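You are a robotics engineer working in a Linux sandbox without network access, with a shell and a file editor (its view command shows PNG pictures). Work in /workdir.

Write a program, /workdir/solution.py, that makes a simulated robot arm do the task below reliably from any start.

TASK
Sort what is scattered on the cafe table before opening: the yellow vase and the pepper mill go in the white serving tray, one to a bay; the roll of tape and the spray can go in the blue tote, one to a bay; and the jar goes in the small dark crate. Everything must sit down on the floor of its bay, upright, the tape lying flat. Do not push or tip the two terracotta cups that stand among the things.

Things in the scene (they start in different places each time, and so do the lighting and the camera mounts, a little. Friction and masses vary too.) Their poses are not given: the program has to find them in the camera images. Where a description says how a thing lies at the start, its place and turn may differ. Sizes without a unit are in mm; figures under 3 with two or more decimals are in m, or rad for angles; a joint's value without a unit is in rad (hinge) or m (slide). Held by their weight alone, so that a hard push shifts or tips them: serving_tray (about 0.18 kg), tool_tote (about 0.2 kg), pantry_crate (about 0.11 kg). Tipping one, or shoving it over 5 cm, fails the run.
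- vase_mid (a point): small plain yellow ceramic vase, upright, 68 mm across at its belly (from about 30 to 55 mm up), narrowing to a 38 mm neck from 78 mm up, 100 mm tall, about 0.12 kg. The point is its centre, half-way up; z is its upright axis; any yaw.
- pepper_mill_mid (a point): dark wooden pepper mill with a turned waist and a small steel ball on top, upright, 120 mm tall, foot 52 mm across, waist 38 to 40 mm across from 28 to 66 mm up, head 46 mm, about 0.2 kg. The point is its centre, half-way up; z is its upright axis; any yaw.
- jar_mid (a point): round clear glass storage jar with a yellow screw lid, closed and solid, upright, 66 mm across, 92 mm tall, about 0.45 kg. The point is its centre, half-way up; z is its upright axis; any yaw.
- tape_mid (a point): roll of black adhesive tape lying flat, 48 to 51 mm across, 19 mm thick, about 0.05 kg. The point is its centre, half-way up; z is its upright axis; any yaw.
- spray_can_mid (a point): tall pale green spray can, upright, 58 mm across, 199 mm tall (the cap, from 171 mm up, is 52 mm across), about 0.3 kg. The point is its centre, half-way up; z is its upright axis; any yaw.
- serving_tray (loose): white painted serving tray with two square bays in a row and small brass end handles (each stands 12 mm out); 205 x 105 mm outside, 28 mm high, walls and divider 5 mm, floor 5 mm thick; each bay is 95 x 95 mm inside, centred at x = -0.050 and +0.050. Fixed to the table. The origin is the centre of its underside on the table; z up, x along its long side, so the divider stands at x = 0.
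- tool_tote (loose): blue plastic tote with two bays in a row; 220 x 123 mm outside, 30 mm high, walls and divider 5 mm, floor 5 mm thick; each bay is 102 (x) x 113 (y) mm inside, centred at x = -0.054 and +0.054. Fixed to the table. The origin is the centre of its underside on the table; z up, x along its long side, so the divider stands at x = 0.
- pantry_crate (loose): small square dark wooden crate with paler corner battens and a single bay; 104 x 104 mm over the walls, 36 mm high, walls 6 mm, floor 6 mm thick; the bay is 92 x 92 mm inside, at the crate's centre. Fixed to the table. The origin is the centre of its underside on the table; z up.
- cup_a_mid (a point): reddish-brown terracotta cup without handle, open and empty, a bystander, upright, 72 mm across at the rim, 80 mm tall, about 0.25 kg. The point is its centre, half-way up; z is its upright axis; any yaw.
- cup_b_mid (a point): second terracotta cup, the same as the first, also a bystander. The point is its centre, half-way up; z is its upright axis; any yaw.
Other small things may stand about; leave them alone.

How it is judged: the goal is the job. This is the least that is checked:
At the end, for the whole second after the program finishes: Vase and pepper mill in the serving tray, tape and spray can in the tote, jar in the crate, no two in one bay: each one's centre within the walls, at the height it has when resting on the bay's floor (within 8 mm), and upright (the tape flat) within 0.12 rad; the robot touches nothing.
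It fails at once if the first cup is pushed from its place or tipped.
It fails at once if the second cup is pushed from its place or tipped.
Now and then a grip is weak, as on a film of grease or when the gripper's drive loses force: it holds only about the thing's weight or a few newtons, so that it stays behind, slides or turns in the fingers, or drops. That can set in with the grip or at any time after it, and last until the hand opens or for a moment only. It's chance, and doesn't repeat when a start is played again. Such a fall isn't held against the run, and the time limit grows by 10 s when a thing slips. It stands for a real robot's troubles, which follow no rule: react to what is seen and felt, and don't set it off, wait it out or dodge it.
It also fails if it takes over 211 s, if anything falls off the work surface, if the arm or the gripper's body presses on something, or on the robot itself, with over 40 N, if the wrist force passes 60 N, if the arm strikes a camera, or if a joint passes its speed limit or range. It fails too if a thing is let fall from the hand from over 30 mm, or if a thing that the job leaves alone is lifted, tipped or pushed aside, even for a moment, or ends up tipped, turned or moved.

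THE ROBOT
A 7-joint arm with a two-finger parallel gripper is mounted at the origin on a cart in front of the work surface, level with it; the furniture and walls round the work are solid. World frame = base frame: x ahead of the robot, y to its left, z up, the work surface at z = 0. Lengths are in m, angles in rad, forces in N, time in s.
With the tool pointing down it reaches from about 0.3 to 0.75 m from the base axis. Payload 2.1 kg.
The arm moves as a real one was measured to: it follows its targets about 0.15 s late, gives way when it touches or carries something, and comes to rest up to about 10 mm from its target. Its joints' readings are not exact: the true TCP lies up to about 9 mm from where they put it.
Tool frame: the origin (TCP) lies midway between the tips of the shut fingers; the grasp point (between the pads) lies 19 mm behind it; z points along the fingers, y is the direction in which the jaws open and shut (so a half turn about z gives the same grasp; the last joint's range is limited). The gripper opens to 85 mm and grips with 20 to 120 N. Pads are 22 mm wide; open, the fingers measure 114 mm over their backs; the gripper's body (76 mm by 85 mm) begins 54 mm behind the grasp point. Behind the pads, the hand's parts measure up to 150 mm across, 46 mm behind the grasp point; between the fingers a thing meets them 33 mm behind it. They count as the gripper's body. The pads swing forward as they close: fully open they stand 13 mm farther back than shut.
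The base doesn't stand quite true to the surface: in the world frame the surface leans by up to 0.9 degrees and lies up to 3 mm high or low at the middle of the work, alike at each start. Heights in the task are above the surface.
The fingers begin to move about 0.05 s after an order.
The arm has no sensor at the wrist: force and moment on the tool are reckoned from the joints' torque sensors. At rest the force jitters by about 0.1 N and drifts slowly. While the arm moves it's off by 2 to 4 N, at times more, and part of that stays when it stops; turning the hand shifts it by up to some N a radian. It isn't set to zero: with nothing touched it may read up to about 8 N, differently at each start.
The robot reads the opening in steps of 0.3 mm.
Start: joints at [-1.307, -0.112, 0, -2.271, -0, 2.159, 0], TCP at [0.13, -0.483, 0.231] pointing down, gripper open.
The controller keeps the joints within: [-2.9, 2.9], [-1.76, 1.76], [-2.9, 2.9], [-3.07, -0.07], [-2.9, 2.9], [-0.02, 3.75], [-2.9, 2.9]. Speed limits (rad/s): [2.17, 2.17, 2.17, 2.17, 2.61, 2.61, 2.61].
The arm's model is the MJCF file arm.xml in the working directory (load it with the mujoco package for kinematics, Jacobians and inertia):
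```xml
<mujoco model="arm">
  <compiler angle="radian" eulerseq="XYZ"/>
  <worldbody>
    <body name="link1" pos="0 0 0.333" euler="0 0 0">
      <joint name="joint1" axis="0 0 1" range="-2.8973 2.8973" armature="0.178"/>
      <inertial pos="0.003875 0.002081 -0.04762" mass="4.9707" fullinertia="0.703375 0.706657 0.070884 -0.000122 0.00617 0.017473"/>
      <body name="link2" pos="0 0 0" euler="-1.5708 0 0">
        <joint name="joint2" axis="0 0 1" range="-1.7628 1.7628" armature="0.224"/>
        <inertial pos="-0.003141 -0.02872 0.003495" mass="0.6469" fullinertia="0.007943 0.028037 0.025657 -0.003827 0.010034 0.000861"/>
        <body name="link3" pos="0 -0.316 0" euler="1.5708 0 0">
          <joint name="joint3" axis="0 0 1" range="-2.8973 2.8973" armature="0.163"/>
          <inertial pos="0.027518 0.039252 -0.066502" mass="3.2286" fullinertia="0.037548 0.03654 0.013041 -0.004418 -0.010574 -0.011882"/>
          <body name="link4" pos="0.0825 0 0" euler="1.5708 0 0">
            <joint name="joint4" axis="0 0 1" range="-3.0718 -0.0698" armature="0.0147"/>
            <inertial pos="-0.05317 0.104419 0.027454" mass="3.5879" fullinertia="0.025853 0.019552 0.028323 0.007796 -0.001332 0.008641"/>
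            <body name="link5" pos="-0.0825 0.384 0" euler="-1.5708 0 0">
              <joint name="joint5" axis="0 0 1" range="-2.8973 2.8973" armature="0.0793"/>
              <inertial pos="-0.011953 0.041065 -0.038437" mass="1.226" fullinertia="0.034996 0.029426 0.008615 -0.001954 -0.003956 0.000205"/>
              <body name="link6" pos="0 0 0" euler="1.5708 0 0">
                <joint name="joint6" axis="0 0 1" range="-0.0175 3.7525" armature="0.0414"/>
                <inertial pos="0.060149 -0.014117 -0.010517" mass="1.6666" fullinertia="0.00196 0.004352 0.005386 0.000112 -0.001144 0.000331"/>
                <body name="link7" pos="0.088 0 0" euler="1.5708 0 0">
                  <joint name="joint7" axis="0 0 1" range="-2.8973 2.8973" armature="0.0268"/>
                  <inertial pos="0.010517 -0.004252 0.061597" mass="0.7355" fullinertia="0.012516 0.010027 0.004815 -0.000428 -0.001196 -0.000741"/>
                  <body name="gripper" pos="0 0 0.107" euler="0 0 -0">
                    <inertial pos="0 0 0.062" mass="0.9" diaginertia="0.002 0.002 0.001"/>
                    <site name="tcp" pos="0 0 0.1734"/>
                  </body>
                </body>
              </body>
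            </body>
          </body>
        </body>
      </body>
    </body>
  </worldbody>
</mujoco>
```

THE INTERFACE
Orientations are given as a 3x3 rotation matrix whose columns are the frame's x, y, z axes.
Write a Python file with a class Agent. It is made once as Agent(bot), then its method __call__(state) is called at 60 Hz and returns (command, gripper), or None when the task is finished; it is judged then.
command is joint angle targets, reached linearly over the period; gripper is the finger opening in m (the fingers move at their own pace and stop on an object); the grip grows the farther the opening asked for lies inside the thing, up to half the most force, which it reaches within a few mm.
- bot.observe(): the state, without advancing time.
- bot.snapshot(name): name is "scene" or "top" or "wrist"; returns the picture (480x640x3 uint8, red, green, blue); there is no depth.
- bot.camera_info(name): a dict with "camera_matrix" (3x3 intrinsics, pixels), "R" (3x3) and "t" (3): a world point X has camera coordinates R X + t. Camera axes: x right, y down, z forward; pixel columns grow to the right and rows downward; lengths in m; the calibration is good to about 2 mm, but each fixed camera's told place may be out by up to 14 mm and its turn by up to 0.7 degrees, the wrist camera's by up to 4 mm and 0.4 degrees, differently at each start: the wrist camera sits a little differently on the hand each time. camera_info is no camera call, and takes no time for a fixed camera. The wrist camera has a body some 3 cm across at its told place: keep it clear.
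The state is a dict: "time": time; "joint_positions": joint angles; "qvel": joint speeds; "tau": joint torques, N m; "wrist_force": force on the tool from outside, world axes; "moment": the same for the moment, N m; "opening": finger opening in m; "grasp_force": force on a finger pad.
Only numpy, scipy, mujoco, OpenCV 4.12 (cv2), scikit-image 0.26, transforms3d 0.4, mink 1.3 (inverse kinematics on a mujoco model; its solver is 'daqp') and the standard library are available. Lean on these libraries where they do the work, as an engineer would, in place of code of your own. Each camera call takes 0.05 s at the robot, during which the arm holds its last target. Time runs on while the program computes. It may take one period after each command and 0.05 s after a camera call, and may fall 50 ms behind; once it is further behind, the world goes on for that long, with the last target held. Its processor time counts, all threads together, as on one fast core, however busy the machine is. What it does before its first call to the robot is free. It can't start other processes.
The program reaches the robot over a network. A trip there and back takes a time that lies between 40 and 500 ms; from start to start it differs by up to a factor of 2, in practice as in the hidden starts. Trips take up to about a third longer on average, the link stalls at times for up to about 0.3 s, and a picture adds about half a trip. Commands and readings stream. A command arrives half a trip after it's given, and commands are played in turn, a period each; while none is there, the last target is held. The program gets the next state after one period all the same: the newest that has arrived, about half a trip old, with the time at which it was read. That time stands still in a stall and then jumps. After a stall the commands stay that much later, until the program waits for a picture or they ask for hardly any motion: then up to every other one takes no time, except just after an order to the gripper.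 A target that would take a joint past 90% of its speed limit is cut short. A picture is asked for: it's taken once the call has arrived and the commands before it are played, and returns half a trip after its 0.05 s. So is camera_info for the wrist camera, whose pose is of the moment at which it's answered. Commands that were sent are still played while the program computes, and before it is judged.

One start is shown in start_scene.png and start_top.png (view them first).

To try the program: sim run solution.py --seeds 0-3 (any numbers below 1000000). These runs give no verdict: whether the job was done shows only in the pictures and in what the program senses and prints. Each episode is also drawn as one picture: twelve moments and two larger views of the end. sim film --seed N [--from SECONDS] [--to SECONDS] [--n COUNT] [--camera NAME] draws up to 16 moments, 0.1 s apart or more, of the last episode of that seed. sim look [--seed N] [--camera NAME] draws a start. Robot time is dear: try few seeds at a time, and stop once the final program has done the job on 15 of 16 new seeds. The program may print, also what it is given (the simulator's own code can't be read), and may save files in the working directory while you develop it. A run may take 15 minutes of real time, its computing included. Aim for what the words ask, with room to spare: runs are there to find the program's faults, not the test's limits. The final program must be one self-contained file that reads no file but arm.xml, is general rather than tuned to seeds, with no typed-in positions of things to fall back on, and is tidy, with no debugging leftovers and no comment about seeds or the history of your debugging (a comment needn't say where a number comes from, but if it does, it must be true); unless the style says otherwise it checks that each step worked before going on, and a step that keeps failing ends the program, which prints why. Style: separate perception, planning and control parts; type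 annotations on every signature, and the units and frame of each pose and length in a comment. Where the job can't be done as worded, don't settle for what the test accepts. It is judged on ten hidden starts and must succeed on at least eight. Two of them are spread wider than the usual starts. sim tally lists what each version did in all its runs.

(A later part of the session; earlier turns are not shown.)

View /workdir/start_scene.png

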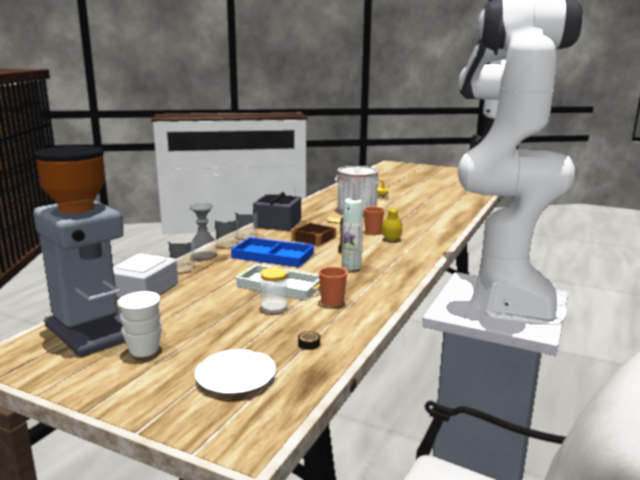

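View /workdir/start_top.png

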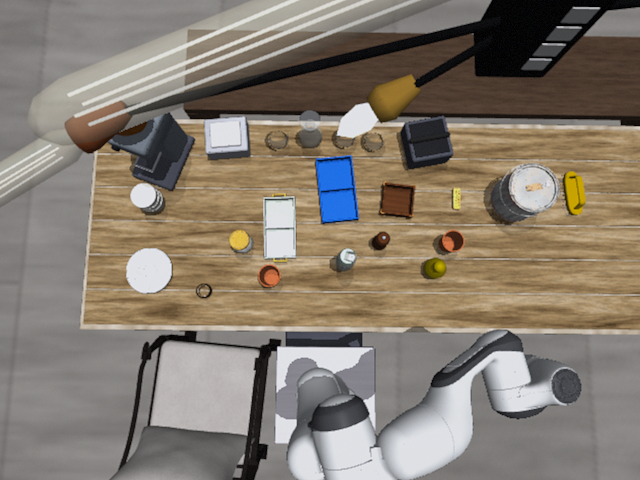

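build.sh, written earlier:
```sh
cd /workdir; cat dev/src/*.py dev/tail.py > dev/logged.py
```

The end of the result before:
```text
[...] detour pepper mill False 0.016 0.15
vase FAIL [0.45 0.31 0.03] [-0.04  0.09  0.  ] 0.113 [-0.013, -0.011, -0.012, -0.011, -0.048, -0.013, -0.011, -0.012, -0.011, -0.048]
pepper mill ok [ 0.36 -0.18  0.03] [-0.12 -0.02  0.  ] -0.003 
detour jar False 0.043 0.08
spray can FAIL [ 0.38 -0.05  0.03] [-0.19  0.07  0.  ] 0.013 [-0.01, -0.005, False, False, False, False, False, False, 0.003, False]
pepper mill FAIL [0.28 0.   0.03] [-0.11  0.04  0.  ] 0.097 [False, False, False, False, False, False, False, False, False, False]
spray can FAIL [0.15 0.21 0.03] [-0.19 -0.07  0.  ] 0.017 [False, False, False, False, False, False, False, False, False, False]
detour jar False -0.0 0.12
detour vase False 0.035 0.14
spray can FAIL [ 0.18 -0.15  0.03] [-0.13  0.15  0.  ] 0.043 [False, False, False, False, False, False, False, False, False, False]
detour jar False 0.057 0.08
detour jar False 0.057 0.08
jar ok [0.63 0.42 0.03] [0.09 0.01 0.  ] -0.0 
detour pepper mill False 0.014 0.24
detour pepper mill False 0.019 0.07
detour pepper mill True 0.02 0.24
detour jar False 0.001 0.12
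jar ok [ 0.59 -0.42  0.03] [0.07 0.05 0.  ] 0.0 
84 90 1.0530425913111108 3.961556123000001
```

```bash
cd /workdir; cat dev/build.sh; sh dev/build.sh; wc -l dev/src/*.py; cat dev/src/a_model.py dev/src/b_perc.py
```

```bash
cd /workdir; cat dev/src/c_cal.py
```

```bash
cd /workdir; cat dev/src/d_plan.py
```

```bash
cd /workdir; cat dev/src/e_ctrl.py; cat dev/tail.py
```

```bash
cd /workdir; cat dev/src/f_task.py
```

```text
cd /workdir; cat dev/src/*.py dev/tail.py > dev/logged.py
(cat dev/logged.py dev/topple_tail.py; echo "KINDS_TO_TOPPLE=(MILL,CAN)") > dev/topple_a.py
(cat dev/logged.py dev/topple_tail.py; echo "KINDS_TO_TOPPLE=(JAR,VASE)") > dev/topple_b.py
(cat dev/logged.py dev/topple_tail.py dev/lean_tail.py; echo "KINDS_TO_TOPPLE=(MILL,CAN)") > dev/lean_a.py
(cat dev/logged.py dev/topple_tail.py dev/lean_tail.py; echo "KINDS_TO_TOPPLE=(TAPE,JAR)") > dev/lean_b.py
  238 dev/src/a_model.py
  255 dev/src/b_perc.py
  144 dev/src/c_cal.py
  322 dev/src/d_plan.py
  203 dev/src/e_ctrl.py
  371 dev/src/f_task.py
 1533 total
"""Sort the things on the cafe table into the serving tray, the tote and the crate.

The wrist camera surveys the table. Outlines of the known shapes are fitted to the pictures, which
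also calibrates the camera mount, the joint offsets and the lean of the table. Each thing is then
gripped from above, carried round its neighbours, set down by touch and checked by eye.

Units are m, rad, s and N unless a comment says otherwise. Frames:
  table   the base frame, levelled by the calibration so that the work surface is z = 0
  tool    origin at the TCP, z along the fingers, y along the jaws' travel
  thing   origin at the centre of the underside, z along the upright axis
  camera  x right, y down, z forward
A pose is a 4x4 matrix that takes points from the named frame to the table frame.
A stance is a tool pose with level jaws, written (x, y, z, yaw, pitch): the TCP in the table frame,
the heading of tool x (not wrapped, as the last joint is not) and the hand's tilt about the jaw axis.
"""
from __future__ import annotations

import itertools
from collections import Counter, deque
from dataclasses import dataclass, field
from typing import Any, Callable, Generator, Iterable, Sequence

import cv2
import mujoco
import numpy as np
from scipy import ndimage
from scipy.spatial import KDTree
from skimage.graph import route_through_array

cv2.setNumThreads(1)

Array = np.ndarray
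State = dict[str, Any]
Command = tuple[Array, float]  # joint targets (rad), finger opening (m)
Steps = Generator[Command, None, Any]  # a routine that gives one command per period


class StepFailed(Exception):
    """A step did not work; the message says why."""


class WeakGrip(StepFailed):
    """The grip was no good, but the thing stands safely under the hand."""


# ======================================================================================
# Models: geometry, the arm, and the shapes of the things
# ======================================================================================

def make_pose(position: Sequence[float], rotvec: Sequence[float] = (0.0, 0.0, 0.0)) -> Array:
    """Pose from a position (m) and a rotation vector (rad), both in the parent frame."""
    pose = np.eye(4)
    pose[:3, :3] = cv2.Rodrigues(np.array(rotvec, float))[0]
    pose[:3, 3] = position
    return pose


def transform(pose: Array, points: Array) -> Array:
    """Points (..., 3; m) taken from a pose's own frame to its parent frame."""
    return points @ pose[:3, :3].T + pose[:3, 3]


def stance_pose(stance: Array) -> Array:
    """Tool pose of a stance; at zero pitch the fingers point down."""
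    return (make_pose(stance[:3], (0.0, 0.0, stance[3])) @ make_pose((0.0, 0.0, 0.0), (0.0, stance[4], 0.0))
            @ np.diag([1.0, -1.0, -1.0, 1.0]))


def at_height(stance: Array, height: float) -> Array:
    """The same stance with the TCP at `height` (m, table)."""
    return np.array([stance[0], stance[1], height, stance[3], stance[4]])


def pose_error(goal: Array, pose: Array) -> Array:
    """The shift (m) and rotation vector (rad), in table axes, that take `pose` to `goal`."""
    return np.concatenate([goal[:3, 3] - pose[:3, 3], cv2.Rodrigues(goal[:3, :3] @ pose[:3, :3].T)[0].ravel()])


def heading(pose: Array) -> float:
    """Heading of a pose's x axis (rad, table)."""
    return float(np.arctan2(pose[1, 0], pose[0, 0]))


class Arm:
    """Kinematics of the arm and its camera in the table frame, under the current calibration.

    The calibration vector holds the joint offsets (7, rad), the base's height (1, m) and lean
    (2, rad), and the camera mount's shift (3, m) and turn (3, rad) in the camera frame.
    """

    CALIBRATION_SIGMA = np.array([0.002, 0.01, 0.01, 0.01, 0.03, 0.02, 0.04, 0.003, 0.015, 0.015]
                                 + [0.003] * 3 + [0.004] * 3)
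    POSTURE_WEIGHTS = np.array([0.0, 0.0, 1.0, 0.0, 0.1, 0.0, 0.0])  # keep the elbow up and the forearm untwisted
    LIMIT_MARGIN = 0.06  # rad kept clear of the joint limits

    def __init__(self) -> None:
        self.model = mujoco.MjModel.from_xml_path("arm.xml")
        self.data = mujoco.MjData(self.model)
        self.calibration = np.zeros(len(self.CALIBRATION_SIGMA))
        self.mount = np.eye(4)  # the camera's told pose in the tool frame

    def tool_pose(self, joints: Array, calibration: Array | None = None) -> Array:
        """Tool pose for joint readings (rad)."""
        cal = self.calibration if calibration is None else calibration
        self.data.qpos[:] = joints + cal[:7]
        mujoco.mj_kinematics(self.model, self.data)
        pose = np.eye(4)
        pose[:3, :3] = self.data.site_xmat[0].reshape(3, 3)
        pose[:3, 3] = self.data.site_xpos[0]
        return make_pose((0.0, 0.0, cal[7]), (cal[8], cal[9], 0.0)) @ pose

    def camera_in_tool(self, calibration: Array | None = None) -> Array:
        """The camera's pose in the tool frame."""
        cal = self.calibration if calibration is None else calibration
        return self.mount @ make_pose(cal[10:13], cal[13:16])

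    def camera_pose(self, joints: Array, calibration: Array | None = None) -> Array:
        """Camera pose for joint readings (rad)."""
        return self.tool_pose(joints, calibration) @ self.camera_in_tool(calibration)

    def jacobian(self, behind: float = 0.0) -> Array:
        """Jacobian (6x7) of the point `behind` the TCP (m) at the joints last given to `tool_pose`."""
        mujoco.mj_comPos(self.model, self.data)
        point = self.data.site_xpos[0] - behind * self.data.site_xmat[0].reshape(3, 3)[:, 2]
        jacobian = np.zeros((6, 7))
        mujoco.mj_jac(self.model, self.data, jacobian[:3], jacobian[3:], point, self.model.site_bodyid[0])
        return jacobian

    def inertia_torque(self, joints: Array, acceleration: Array) -> Array:
        """Torques (N m) that give the joints (rad) an acceleration (rad/s^2)."""
        self.data.qpos[:] = joints
        mujoco.mj_fwdPosition(self.model, self.data)
        torque = np.zeros(7)
        mujoco.mj_mulM(self.model, self.data, torque, acceleration)
        return torque

    def solve(self, goal: Array, seed: Array) -> Array | None:
        """Joints (rad) near `seed` that give tool pose `goal`; None if there are none within the limits."""
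        joints = seed.copy()
        ease = 1.0 / (self.POSTURE_WEIGHTS + 0.05)
        low, high = (self.model.jnt_range + [self.LIMIT_MARGIN, -self.LIMIT_MARGIN]).T
        for _ in range(60):
            error = pose_error(goal, self.tool_pose(joints))
            jacobian = self.jacobian()
            step = -ease * self.POSTURE_WEIGHTS * joints
            gram = (jacobian * ease) @ jacobian.T + 1e-5 * np.eye(6)
            step += ease * (jacobian.T @ np.linalg.solve(gram, error - jacobian @ step))
            joints += step * 0.4 / max(0.4, np.abs(step).max())
            if np.abs(error).max() < 1e-4 and np.abs(step).max() < 1e-3:
                return joints if np.all((low < joints) & (joints < high)) else None
        return None


@dataclass(frozen=True, eq=False)
class Part:
    """A convex piece of a thing that has one colour."""
    colour: str
    points: Array  # (n, 3) m, thing frame; the piece is their convex hull


@dataclass(frozen=True, eq=False)
class Kind:
    """What is known of a thing beforehand. Lengths in m, thing frame."""
    name: str
    parts: tuple[Part, ...]
    cues: tuple[tuple[str, float], ...]  # colours by which it is first spotted, each with its height
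    height: float
    radius: float = 0.0  # round things: greatest radius
    half_size: tuple[float, float] = (0.0, 0.0)  # containers: half the outside x and y
    floor: float = 0.0  # containers: height of the bays' floor
    bays: tuple[float, ...] = ()  # containers: x of the bays' centres
    home: str = ""  # things to sort: the container it goes in
    grip_height: float = 0.0  # things to sort: height of the TCP when gripping
    grip_width: float = 0.0  # things to sort: width between the pads
    mass: float = 0.0  # things to sort: kg


def turned(colour: str, *profile: tuple[float, float]) -> Part:
    """A convex solid of revolution from (height, diameter) pairs in mm."""
    angles = np.linspace(0.0, 2.0 * np.pi, 32, endpoint=False)
    return Part(colour, np.array([(d / 2 * np.cos(a), d / 2 * np.sin(a), z)
                                  for z, d in profile for a in angles]) / 1000.0)


def container(name: str, colour: str, size: tuple[float, float, float], floor: float,
              bays: tuple[float, ...]) -> Kind:
    """A box-shaped container from its outside size, floor height and bay centres in mm."""
    x, y, z = np.array(size) / 1000.0
    corners = np.array(list(itertools.product((-x / 2, x / 2), (-y / 2, y / 2), (0.0, z))))
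    return Kind(name, (Part(colour, corners),), ((colour, z / 2),), z, half_size=(x / 2, y / 2),
                floor=floor / 1000.0, bays=tuple(b / 1000.0 for b in bays))


TOTE = container("tote", "blue", (220, 123, 30), 5, (-54, 54))
TRAY = container("tray", "pale", (205, 105, 28), 5, (-50, 50))
CRATE = container("crate", "red", (104, 104, 36), 6, (0,))
# The round things' profiles were fitted to wrist pictures.
CUP = Kind("cup", (turned("red", (0, 56.5), (80, 72.5)),), cues=(("red", 0.045),), height=0.080, radius=0.036)
VASE = Kind("vase",
            (turned("yellow", (0, 44), (12, 59), (30, 69), (52, 67), (66, 56.5), (78, 37)),
             turned("yellow", (78, 37), (100, 36.5))),
            cues=(("yellow", 0.050),), height=0.100, radius=0.034,
            home="tray", grip_height=0.079, grip_width=0.038, mass=0.12)
MILL = Kind("pepper mill",
            (turned("brown", (0, 51), (16, 51), (28, 39.5)), turned("brown", (28, 39.5), (66, 39.5)),
             turned("brown", (66, 39.5), (80, 44), (98, 44.5), (108, 34))),
            cues=(("red", 0.060), ("brown", 0.060)), height=0.120, radius=0.026,
            home="tray", grip_height=0.076, grip_width=0.046, mass=0.2)
JAR = Kind("jar",
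           (turned("yellow", (82.5, 62.5), (92, 62.5)), turned("pale", (0, 64.5), (10, 67), (82.5, 64))),
           cues=(("yellow", 0.088), ("pale", 0.040)), height=0.092, radius=0.033,
           home="crate", grip_height=0.050, grip_width=0.066, mass=0.45)
TAPE = Kind("tape", (turned("dark", (0, 48.5), (19, 48)),),
            cues=(("dark", 0.010),), height=0.019, radius=0.026,
            home="tote", grip_height=0.001, grip_width=0.050, mass=0.05)
CAN = Kind("spray can", (turned("mint", (0, 58), (120, 58), (150, 55), (171, 52.5), (195, 46.5)),),
           cues=(("green", 0.165), ("pale", 0.120)), height=0.199, radius=0.029,
           home="tote", grip_height=0.155, grip_width=0.053, mass=0.3)
CONTAINERS = (TOTE, TRAY, CRATE)
TO_SORT = (TAPE, JAR, VASE, MILL, CAN)


@dataclass(eq=False)
class Thing:
    """A thing found in the scene."""
    kind: Kind
    pose: Array  # thing frame in the table frame

    @property
    def centre(self) -> Array:
        """The point half-way up its axis (m, table)."""
        return transform(self.pose, np.array([0.0, 0.0, self.kind.height / 2]))

    @property
    def upright(self) -> bool:
        """Whether it stands rather than leans or lies."""
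        return bool(self.pose[2, 2] > np.cos(0.1))


# ======================================================================================
# Perception: colour maps, outline fitting, detection and calibration
# ======================================================================================

WORK_AREA = np.array([[0.22, -0.62], [0.86, 0.62]])  # m, table: corners of the area that is searched
CELL = 0.01  # m, side of a cell of the grid over the work area
GRID_SHAPE = tuple(np.round((WORK_AREA[1] - WORK_AREA[0]) / CELL).astype(int) + 1)
CELLS = WORK_AREA[0] + CELL * np.indices(GRID_SHAPE).reshape(2, -1).T  # m, table: the cells' centres
MIN_AGREEMENT = 0.45  # share of an outline that must be seen for the thing to count as there
TYPICAL_WOOD = np.array([0.155, 0.27, 4.7])  # the table's log(R/G), log(G/B) and log brightness
WOOD_SLOPE = 0.56  # log(R/G) per log(G/B) along the line from grey to the table's colour


def colour_maps(image: Array) -> dict[str, Array]:
    """Maps (0 to 1) of how much each pixel has each colour.

    Colours are log ratios of the channels relative to the table's wood, which shadows and the
    tint of the light hardly change.
    """
    logs = cv2.GaussianBlur(np.log(image.astype(np.float32) + 3.0), (0, 0), 0.8)
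    features = np.stack([logs[..., 0] - logs[..., 1], logs[..., 1] - logs[..., 2], logs.mean(axis=2)])
    pixels = features[:, ::4, ::4].reshape(3, -1).T
    wood = pixels[np.all(np.abs(pixels - TYPICAL_WOOD) < (0.09, 0.125, 1.1), axis=1)]
    reference = np.median(wood, axis=0) if len(wood) > 500 else TYPICAL_WOOD
    warm, ochre, light = features - reference.astype(np.float32)[:, None, None]
    redness = warm - WOOD_SLOPE * ochre
    greyness = -(WOOD_SLOPE * warm + ochre) / 0.33  # 0 on wood, 1 on grey, over 3 on blue
    pale = np.clip(np.minimum(np.minimum(greyness, 2.4 - greyness), (light + 1.3) / 0.3), 0.0, 1.0)
    green = (pale > 0.5) * np.clip((-redness - 0.04) / 0.06, 0.0, 1.0)
    thin_dark = cv2.morphologyEx(light, cv2.MORPH_BLACKHAT, np.ones((19, 19), np.uint8))
    maps = {
        "red": redness / 0.2,
        "brown": np.maximum(redness / 0.25, 0.0) + np.clip(-0.7 * light, 0.0, 0.4),  # in glare dark but hardly red
        "yellow": (ochre - 0.5 * warm - 0.04) / 0.3,
        "blue": (greyness - 1.3) / 1.3,
        "pale": pale,
        "green": green,
        "mint": 0.65 * pale + 0.35 * green,
        "dark": thin_dark - 0.15,
        "not wood": np.maximum(np.abs(redness) / 0.14, np.abs(greyness) / 0.9),
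    }
    return {name: np.clip(values, 0.0, 1.0).astype(np.float32) for name, values in maps.items()}


@dataclass(eq=False)
class View:
    """One wrist picture and where it was taken."""
    image: Array
    joints: Array  # readings, rad
    intrinsics: Array  # 3x3, pixels
    pose: Array  # camera frame in the table frame
    hidden: Array  # mask of the pixels that the hand covers
    maps: dict[str, Array] = field(init=False)

    def __post_init__(self) -> None:
        self.maps = colour_maps(self.image)

    def project(self, points: Array, pose: Array | None = None) -> Array:
        """Pixels (n, 2) of points (m, table), seen from camera pose `pose` or the view's own."""
        pose = self.pose if pose is None else pose
        rays = (points - pose[:3, 3]) @ pose[:3, :3] @ self.intrinsics.T
        return rays[:, :2] / np.maximum(rays[:, 2:], 0.02)

    def on_plane(self, pixel: Array, height: float) -> Array:
        """The point (m, table) at `height` that is seen at `pixel`."""
        ray = self.pose[:3, :3] @ np.linalg.solve(self.intrinsics, [pixel[0], pixel[1], 1.0])
        return self.pose[:3, 3] + ray * (height - self.pose[2, 3]) / ray[2]

    def shows(self, pixels: Array) -> Array:
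        """Which pixels lie in the picture and clear of the hand."""
        rows, columns = self.hidden.shape
        u, v = np.clip(pixels, 0, (columns - 1, rows - 1)).astype(int).T
        return (u > 4) & (u < columns - 5) & (v > 4) & (v < rows - 5) & ~self.hidden[v, u]


def sample(image: Array, pixels: Array) -> Array:
    """Values of a one-channel image at pixels (n, m, 2), interpolated."""
    return cv2.remap(image, pixels.astype(np.float32), None, cv2.INTER_LINEAR, borderMode=cv2.BORDER_REPLICATE)


def hull_of(pixels: Array) -> Array:
    """Indices of the convex hull of pixels (n, 2), in the order that puts the inside on the right."""
    return cv2.convexHull(pixels.astype(np.float32), returnPoints=False).ravel()


def outward_normals(corners: Array) -> Array:
    """Unit outward normals of the sides of a polygon (n, 2) ordered as by `hull_of`."""
    sides = np.roll(corners, -1, axis=0) - corners
    return sides[:, ::-1] * (1.0, -1.0) / np.maximum(np.linalg.norm(sides, axis=1, keepdims=True), 1e-9)


def covered(pixels: Array, corners: Array, margin: float) -> Array:
    """Which pixels lie within `margin` pixels of a convex polygon."""
    normals = outward_normals(corners)
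    return (pixels @ normals.T - (corners * normals).sum(axis=1)).max(axis=1) < margin


@dataclass
class Edges:
    """Points on a model's outline, each matched to the edge found across it in the picture."""
    points: Array  # (n, 3) m, in the model's frame
    normals: Array  # (n, 2) outward, in the picture
    found: Array  # (n, 2) pixels of the edges
    tried: float  # how many outline points were in sight, matched or not

    def misses(self, pixels: Array) -> Array:
        """Distances (pixels) from the edges to the points when they project to `pixels`."""
        return ((pixels - self.found) * self.normals).sum(axis=1)


def match_edges(image: Array, points: Array, pixels: Array, normals: Array, reach: int) -> Edges:
    """Search up to `reach` pixels along each normal for the place where `image` falls off."""
    if not len(points):
        return Edges(points, normals, pixels, 0)
    offsets = np.arange(-reach - 3, reach + 4)
    profiles = sample(image, pixels[:, None] + offsets[:, None] * normals[:, None])
    fall = (profiles[:, :-4] + profiles[:, 1:-3] - profiles[:, 3:-1] - profiles[:, 4:]) / 2
    offsets = offsets[2:-2]
    best = (fall * (1.0 - 0.4 * (offsets / reach) ** 2))[:, 1:-1].argmax(axis=1) + 1
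    before, peak, after = (fall[np.arange(len(best)), best + k] for k in (-1, 0, 1))
    shift = offsets[best] + np.clip((before - after) / np.minimum(2 * (before + after - 2 * peak), -1e-6), -1, 1)
    good = peak > 0.2
    blended = ~good & (profiles.min(axis=1) > 0.5)  # against its own colour, where a miss says little
    return Edges(points[good], normals[good], (pixels + shift[:, None] * normals)[good],
                 len(points) - 0.5 * blended.sum())


def find_outline(thing: Thing, view: View, reach: int, others: Iterable[Thing] = ()) -> Edges:
    """Match the outline of `thing` in `view`, but for the stretches that `others` stand in front of."""
    def outline_of(owner: Thing, part: Part) -> tuple[Array, Array]:
        pixels = view.project(transform(owner.pose, part.points))
        order = hull_of(pixels)
        return part.points[order], pixels[order]

    outlines = [outline_of(thing, part) for part in thing.kind.parts]
    if not any(view.shows(corners).any() for _, corners in outlines):
        return Edges(np.empty((0, 3)), np.empty((0, 2)), np.empty((0, 2)), 0)
    eye = view.pose[:3, 3]
    screens = [outline_of(other, part)[1] for other in others for part in other.kind.parts
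               if other is not thing and not other.kind.bays
               and np.linalg.norm(other.centre - thing.centre) < 0.3
               and np.linalg.norm(other.centre - eye) < np.linalg.norm(thing.centre - eye)]
    matches = []
    for part, (points, corners) in zip(thing.kind.parts, outlines):
        lengths = np.linalg.norm(np.roll(corners, -1, axis=0) - corners, axis=1)
        ends = np.cumsum(lengths)
        along = np.arange(0.0, ends[-1], max(5.0, ends[-1] / 80))
        side = np.searchsorted(ends, along, side="right")
        share = ((ends[side] - along) / lengths[side])[:, None]
        points = share * points[side] + (1 - share) * np.roll(points, -1, axis=0)[side]
        pixels = view.project(transform(thing.pose, points))
        keep = view.shows(pixels)
        for sibling, (_, outline) in zip(thing.kind.parts, outlines):
            if sibling is not part and sibling.colour != "pale":  # the glass hides nothing
                keep &= ~covered(pixels, outline, 0.0 if sibling.colour == part.colour else 3.0)
        for outline in screens:
            keep &= ~covered(pixels, outline, 3.0)
        matches.append(match_edges(view.maps[part.colour], points[keep], pixels[keep],
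                                   outward_normals(corners)[side][keep], reach))
    return Edges(*(np.concatenate([getattr(m, name) for m in matches]) for name in ("points", "normals", "found")),
                 sum(m.tried for m in matches))


def nudged(thing: Thing, step: Array) -> Array:
    """The thing's pose shifted by step[:3] (m) and turned about its centre by step[3:] (rad), table axes."""
    pose = make_pose((0.0, 0.0, 0.0), step[3:]) @ thing.pose
    pose[:3, 3] = thing.centre + step[:3] - pose[:3, 2] * thing.kind.height / 2
    return pose


def freedoms(thing: Thing) -> Array:
    """The `nudged` steps (one per column) that show in the outline of a thing at rest on a level surface."""
    return np.eye(6)[:, [0, 1] if thing.upright and not thing.kind.bays else [0, 1, 5]]


def robust_step(residuals: Callable[[Array], Array], prior: Array, scale: float) -> Array:
    """Minimise the Cauchy loss of `residuals` (pixels), linearised at zero.

    `prior` (n, 2) holds each parameter's expected value and standard deviation.
    """
    size = len(prior)
    base = residuals(np.zeros(size))
    jacobian = np.column_stack([(residuals(step) - base) / 1e-5 for step in 1e-5 * np.eye(size)])
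    mean, stiffness = prior[:, 0], prior[:, 1] ** -2.0
    step = np.zeros(size)
    for _ in range(6):
        weighted = jacobian.T * (0.1 / (1.0 + ((base + jacobian @ step) / scale) ** 2))
        step = np.linalg.solve(weighted @ jacobian + np.diag(stiffness), stiffness * mean - weighted @ base)
    return step


def fit(thing: Thing, views: Sequence[View], reaches: Sequence[int], others: Sequence[Thing] = (),
        basis: Array | None = None) -> None:
    """Move `thing` onto its outline in `views`, searching each of `reaches` (pixels) in turn.

    The columns of `basis` are the `nudged` steps that it is free to take.
    """
    basis = freedoms(thing) if basis is None else basis
    prior = np.array([(0.0, 0.3 if step[3:].any() else 0.02) for step in basis.T])
    for reach in reaches:
        seen = [(view, edges) for view in views if len((edges := find_outline(thing, view, reach, others)).points)]
        if not seen:
            return

        def residuals(step: Array) -> Array:
            pose = nudged(thing, basis @ step)
            return np.concatenate([edges.misses(view.project(transform(pose, edges.points))) for view, edges in seen])

        thing.pose = nudged(thing, basis @ robust_step(residuals, prior, reach / 3))


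def agreement(thing: Thing, views: Sequence[View], others: Sequence[Thing] = (), tolerance: int = 2) -> float:
    """The share of the thing's outline that has an edge within `tolerance` pixels; low if little is in sight."""
    hits, tried = 0, 10.0
    for view in views:
        edges = find_outline(thing, view, tolerance + 2, others)
        hits += np.sum(np.abs(edges.misses(view.project(transform(thing.pose, edges.points)))) <= tolerance)
        tried += edges.tried
    return float(hits / tried)


def spot(kind: Kind, views: Sequence[View], colour: str, height: float) -> list[tuple[Array, float]]:
    """Places (m, table) at `height` and headings (rad) of the blobs of `colour` about the kind's size."""
    size = 2 * (kind.radius or np.sqrt(np.prod(kind.half_size)))
    spots: list[tuple[Array, float]] = []
    for view in views:
        strength = view.maps[colour] if kind is TAPE else cv2.blur(view.maps[colour], (11, 11))
        mask = ((strength > (0.25 if kind is TAPE else 0.47)) & ~view.hidden).astype(np.uint8)
        expected = (size * view.intrinsics[0, 0] / (view.pose[2, 3] - height)) ** 2
        for contour in cv2.findContours(mask, cv2.RETR_EXTERNAL, cv2.CHAIN_APPROX_SIMPLE)[0]:
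            hull = cv2.convexHull(contour)
            if not 0.3 < cv2.contourArea(hull) / expected < 5.0:
                continue
            outline = np.array([view.on_plane(pixel, height)[:2] for pixel in hull[:, 0]])
            centre, (length, width), angle = cv2.minAreaRect((1000 * outline).astype(np.float32))
            place = np.array(centre) / 1000
            if (np.all((WORK_AREA[0] < place) & (place < WORK_AREA[1]))
                    and all(np.linalg.norm(place - other) > 0.008 for other, _ in spots)):
                spots.append((place, np.radians(angle + (90.0 if width > length else 0.0))))
    return spots


def candidates(kind: Kind, views: Sequence[View], others: Sequence[Thing], tolerance: int) -> list[tuple[float, Thing]]:
    """Things of this kind that may stand on the table clear of `others`, with their agreement, best first."""
    found: list[tuple[float, Thing]] = []
    for place, angle in itertools.chain.from_iterable(spot(kind, views, *cue) for cue in kind.cues):
        thing = Thing(kind, make_pose((*place, 0.0), (0.0, 0.0, angle)))
        fit(thing, views, (14, 8))
        if (all(np.linalg.norm(thing.centre - other.centre) > 0.005 for _, other in found)
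                and all(np.linalg.norm((thing.centre - other.centre)[:2]) > 0.04 for other in others)):
            fit(thing, views, (5,), others)
            found.append((agreement(thing, views, others, tolerance), thing))
    return sorted(found, key=lambda pair: -pair[0])
```

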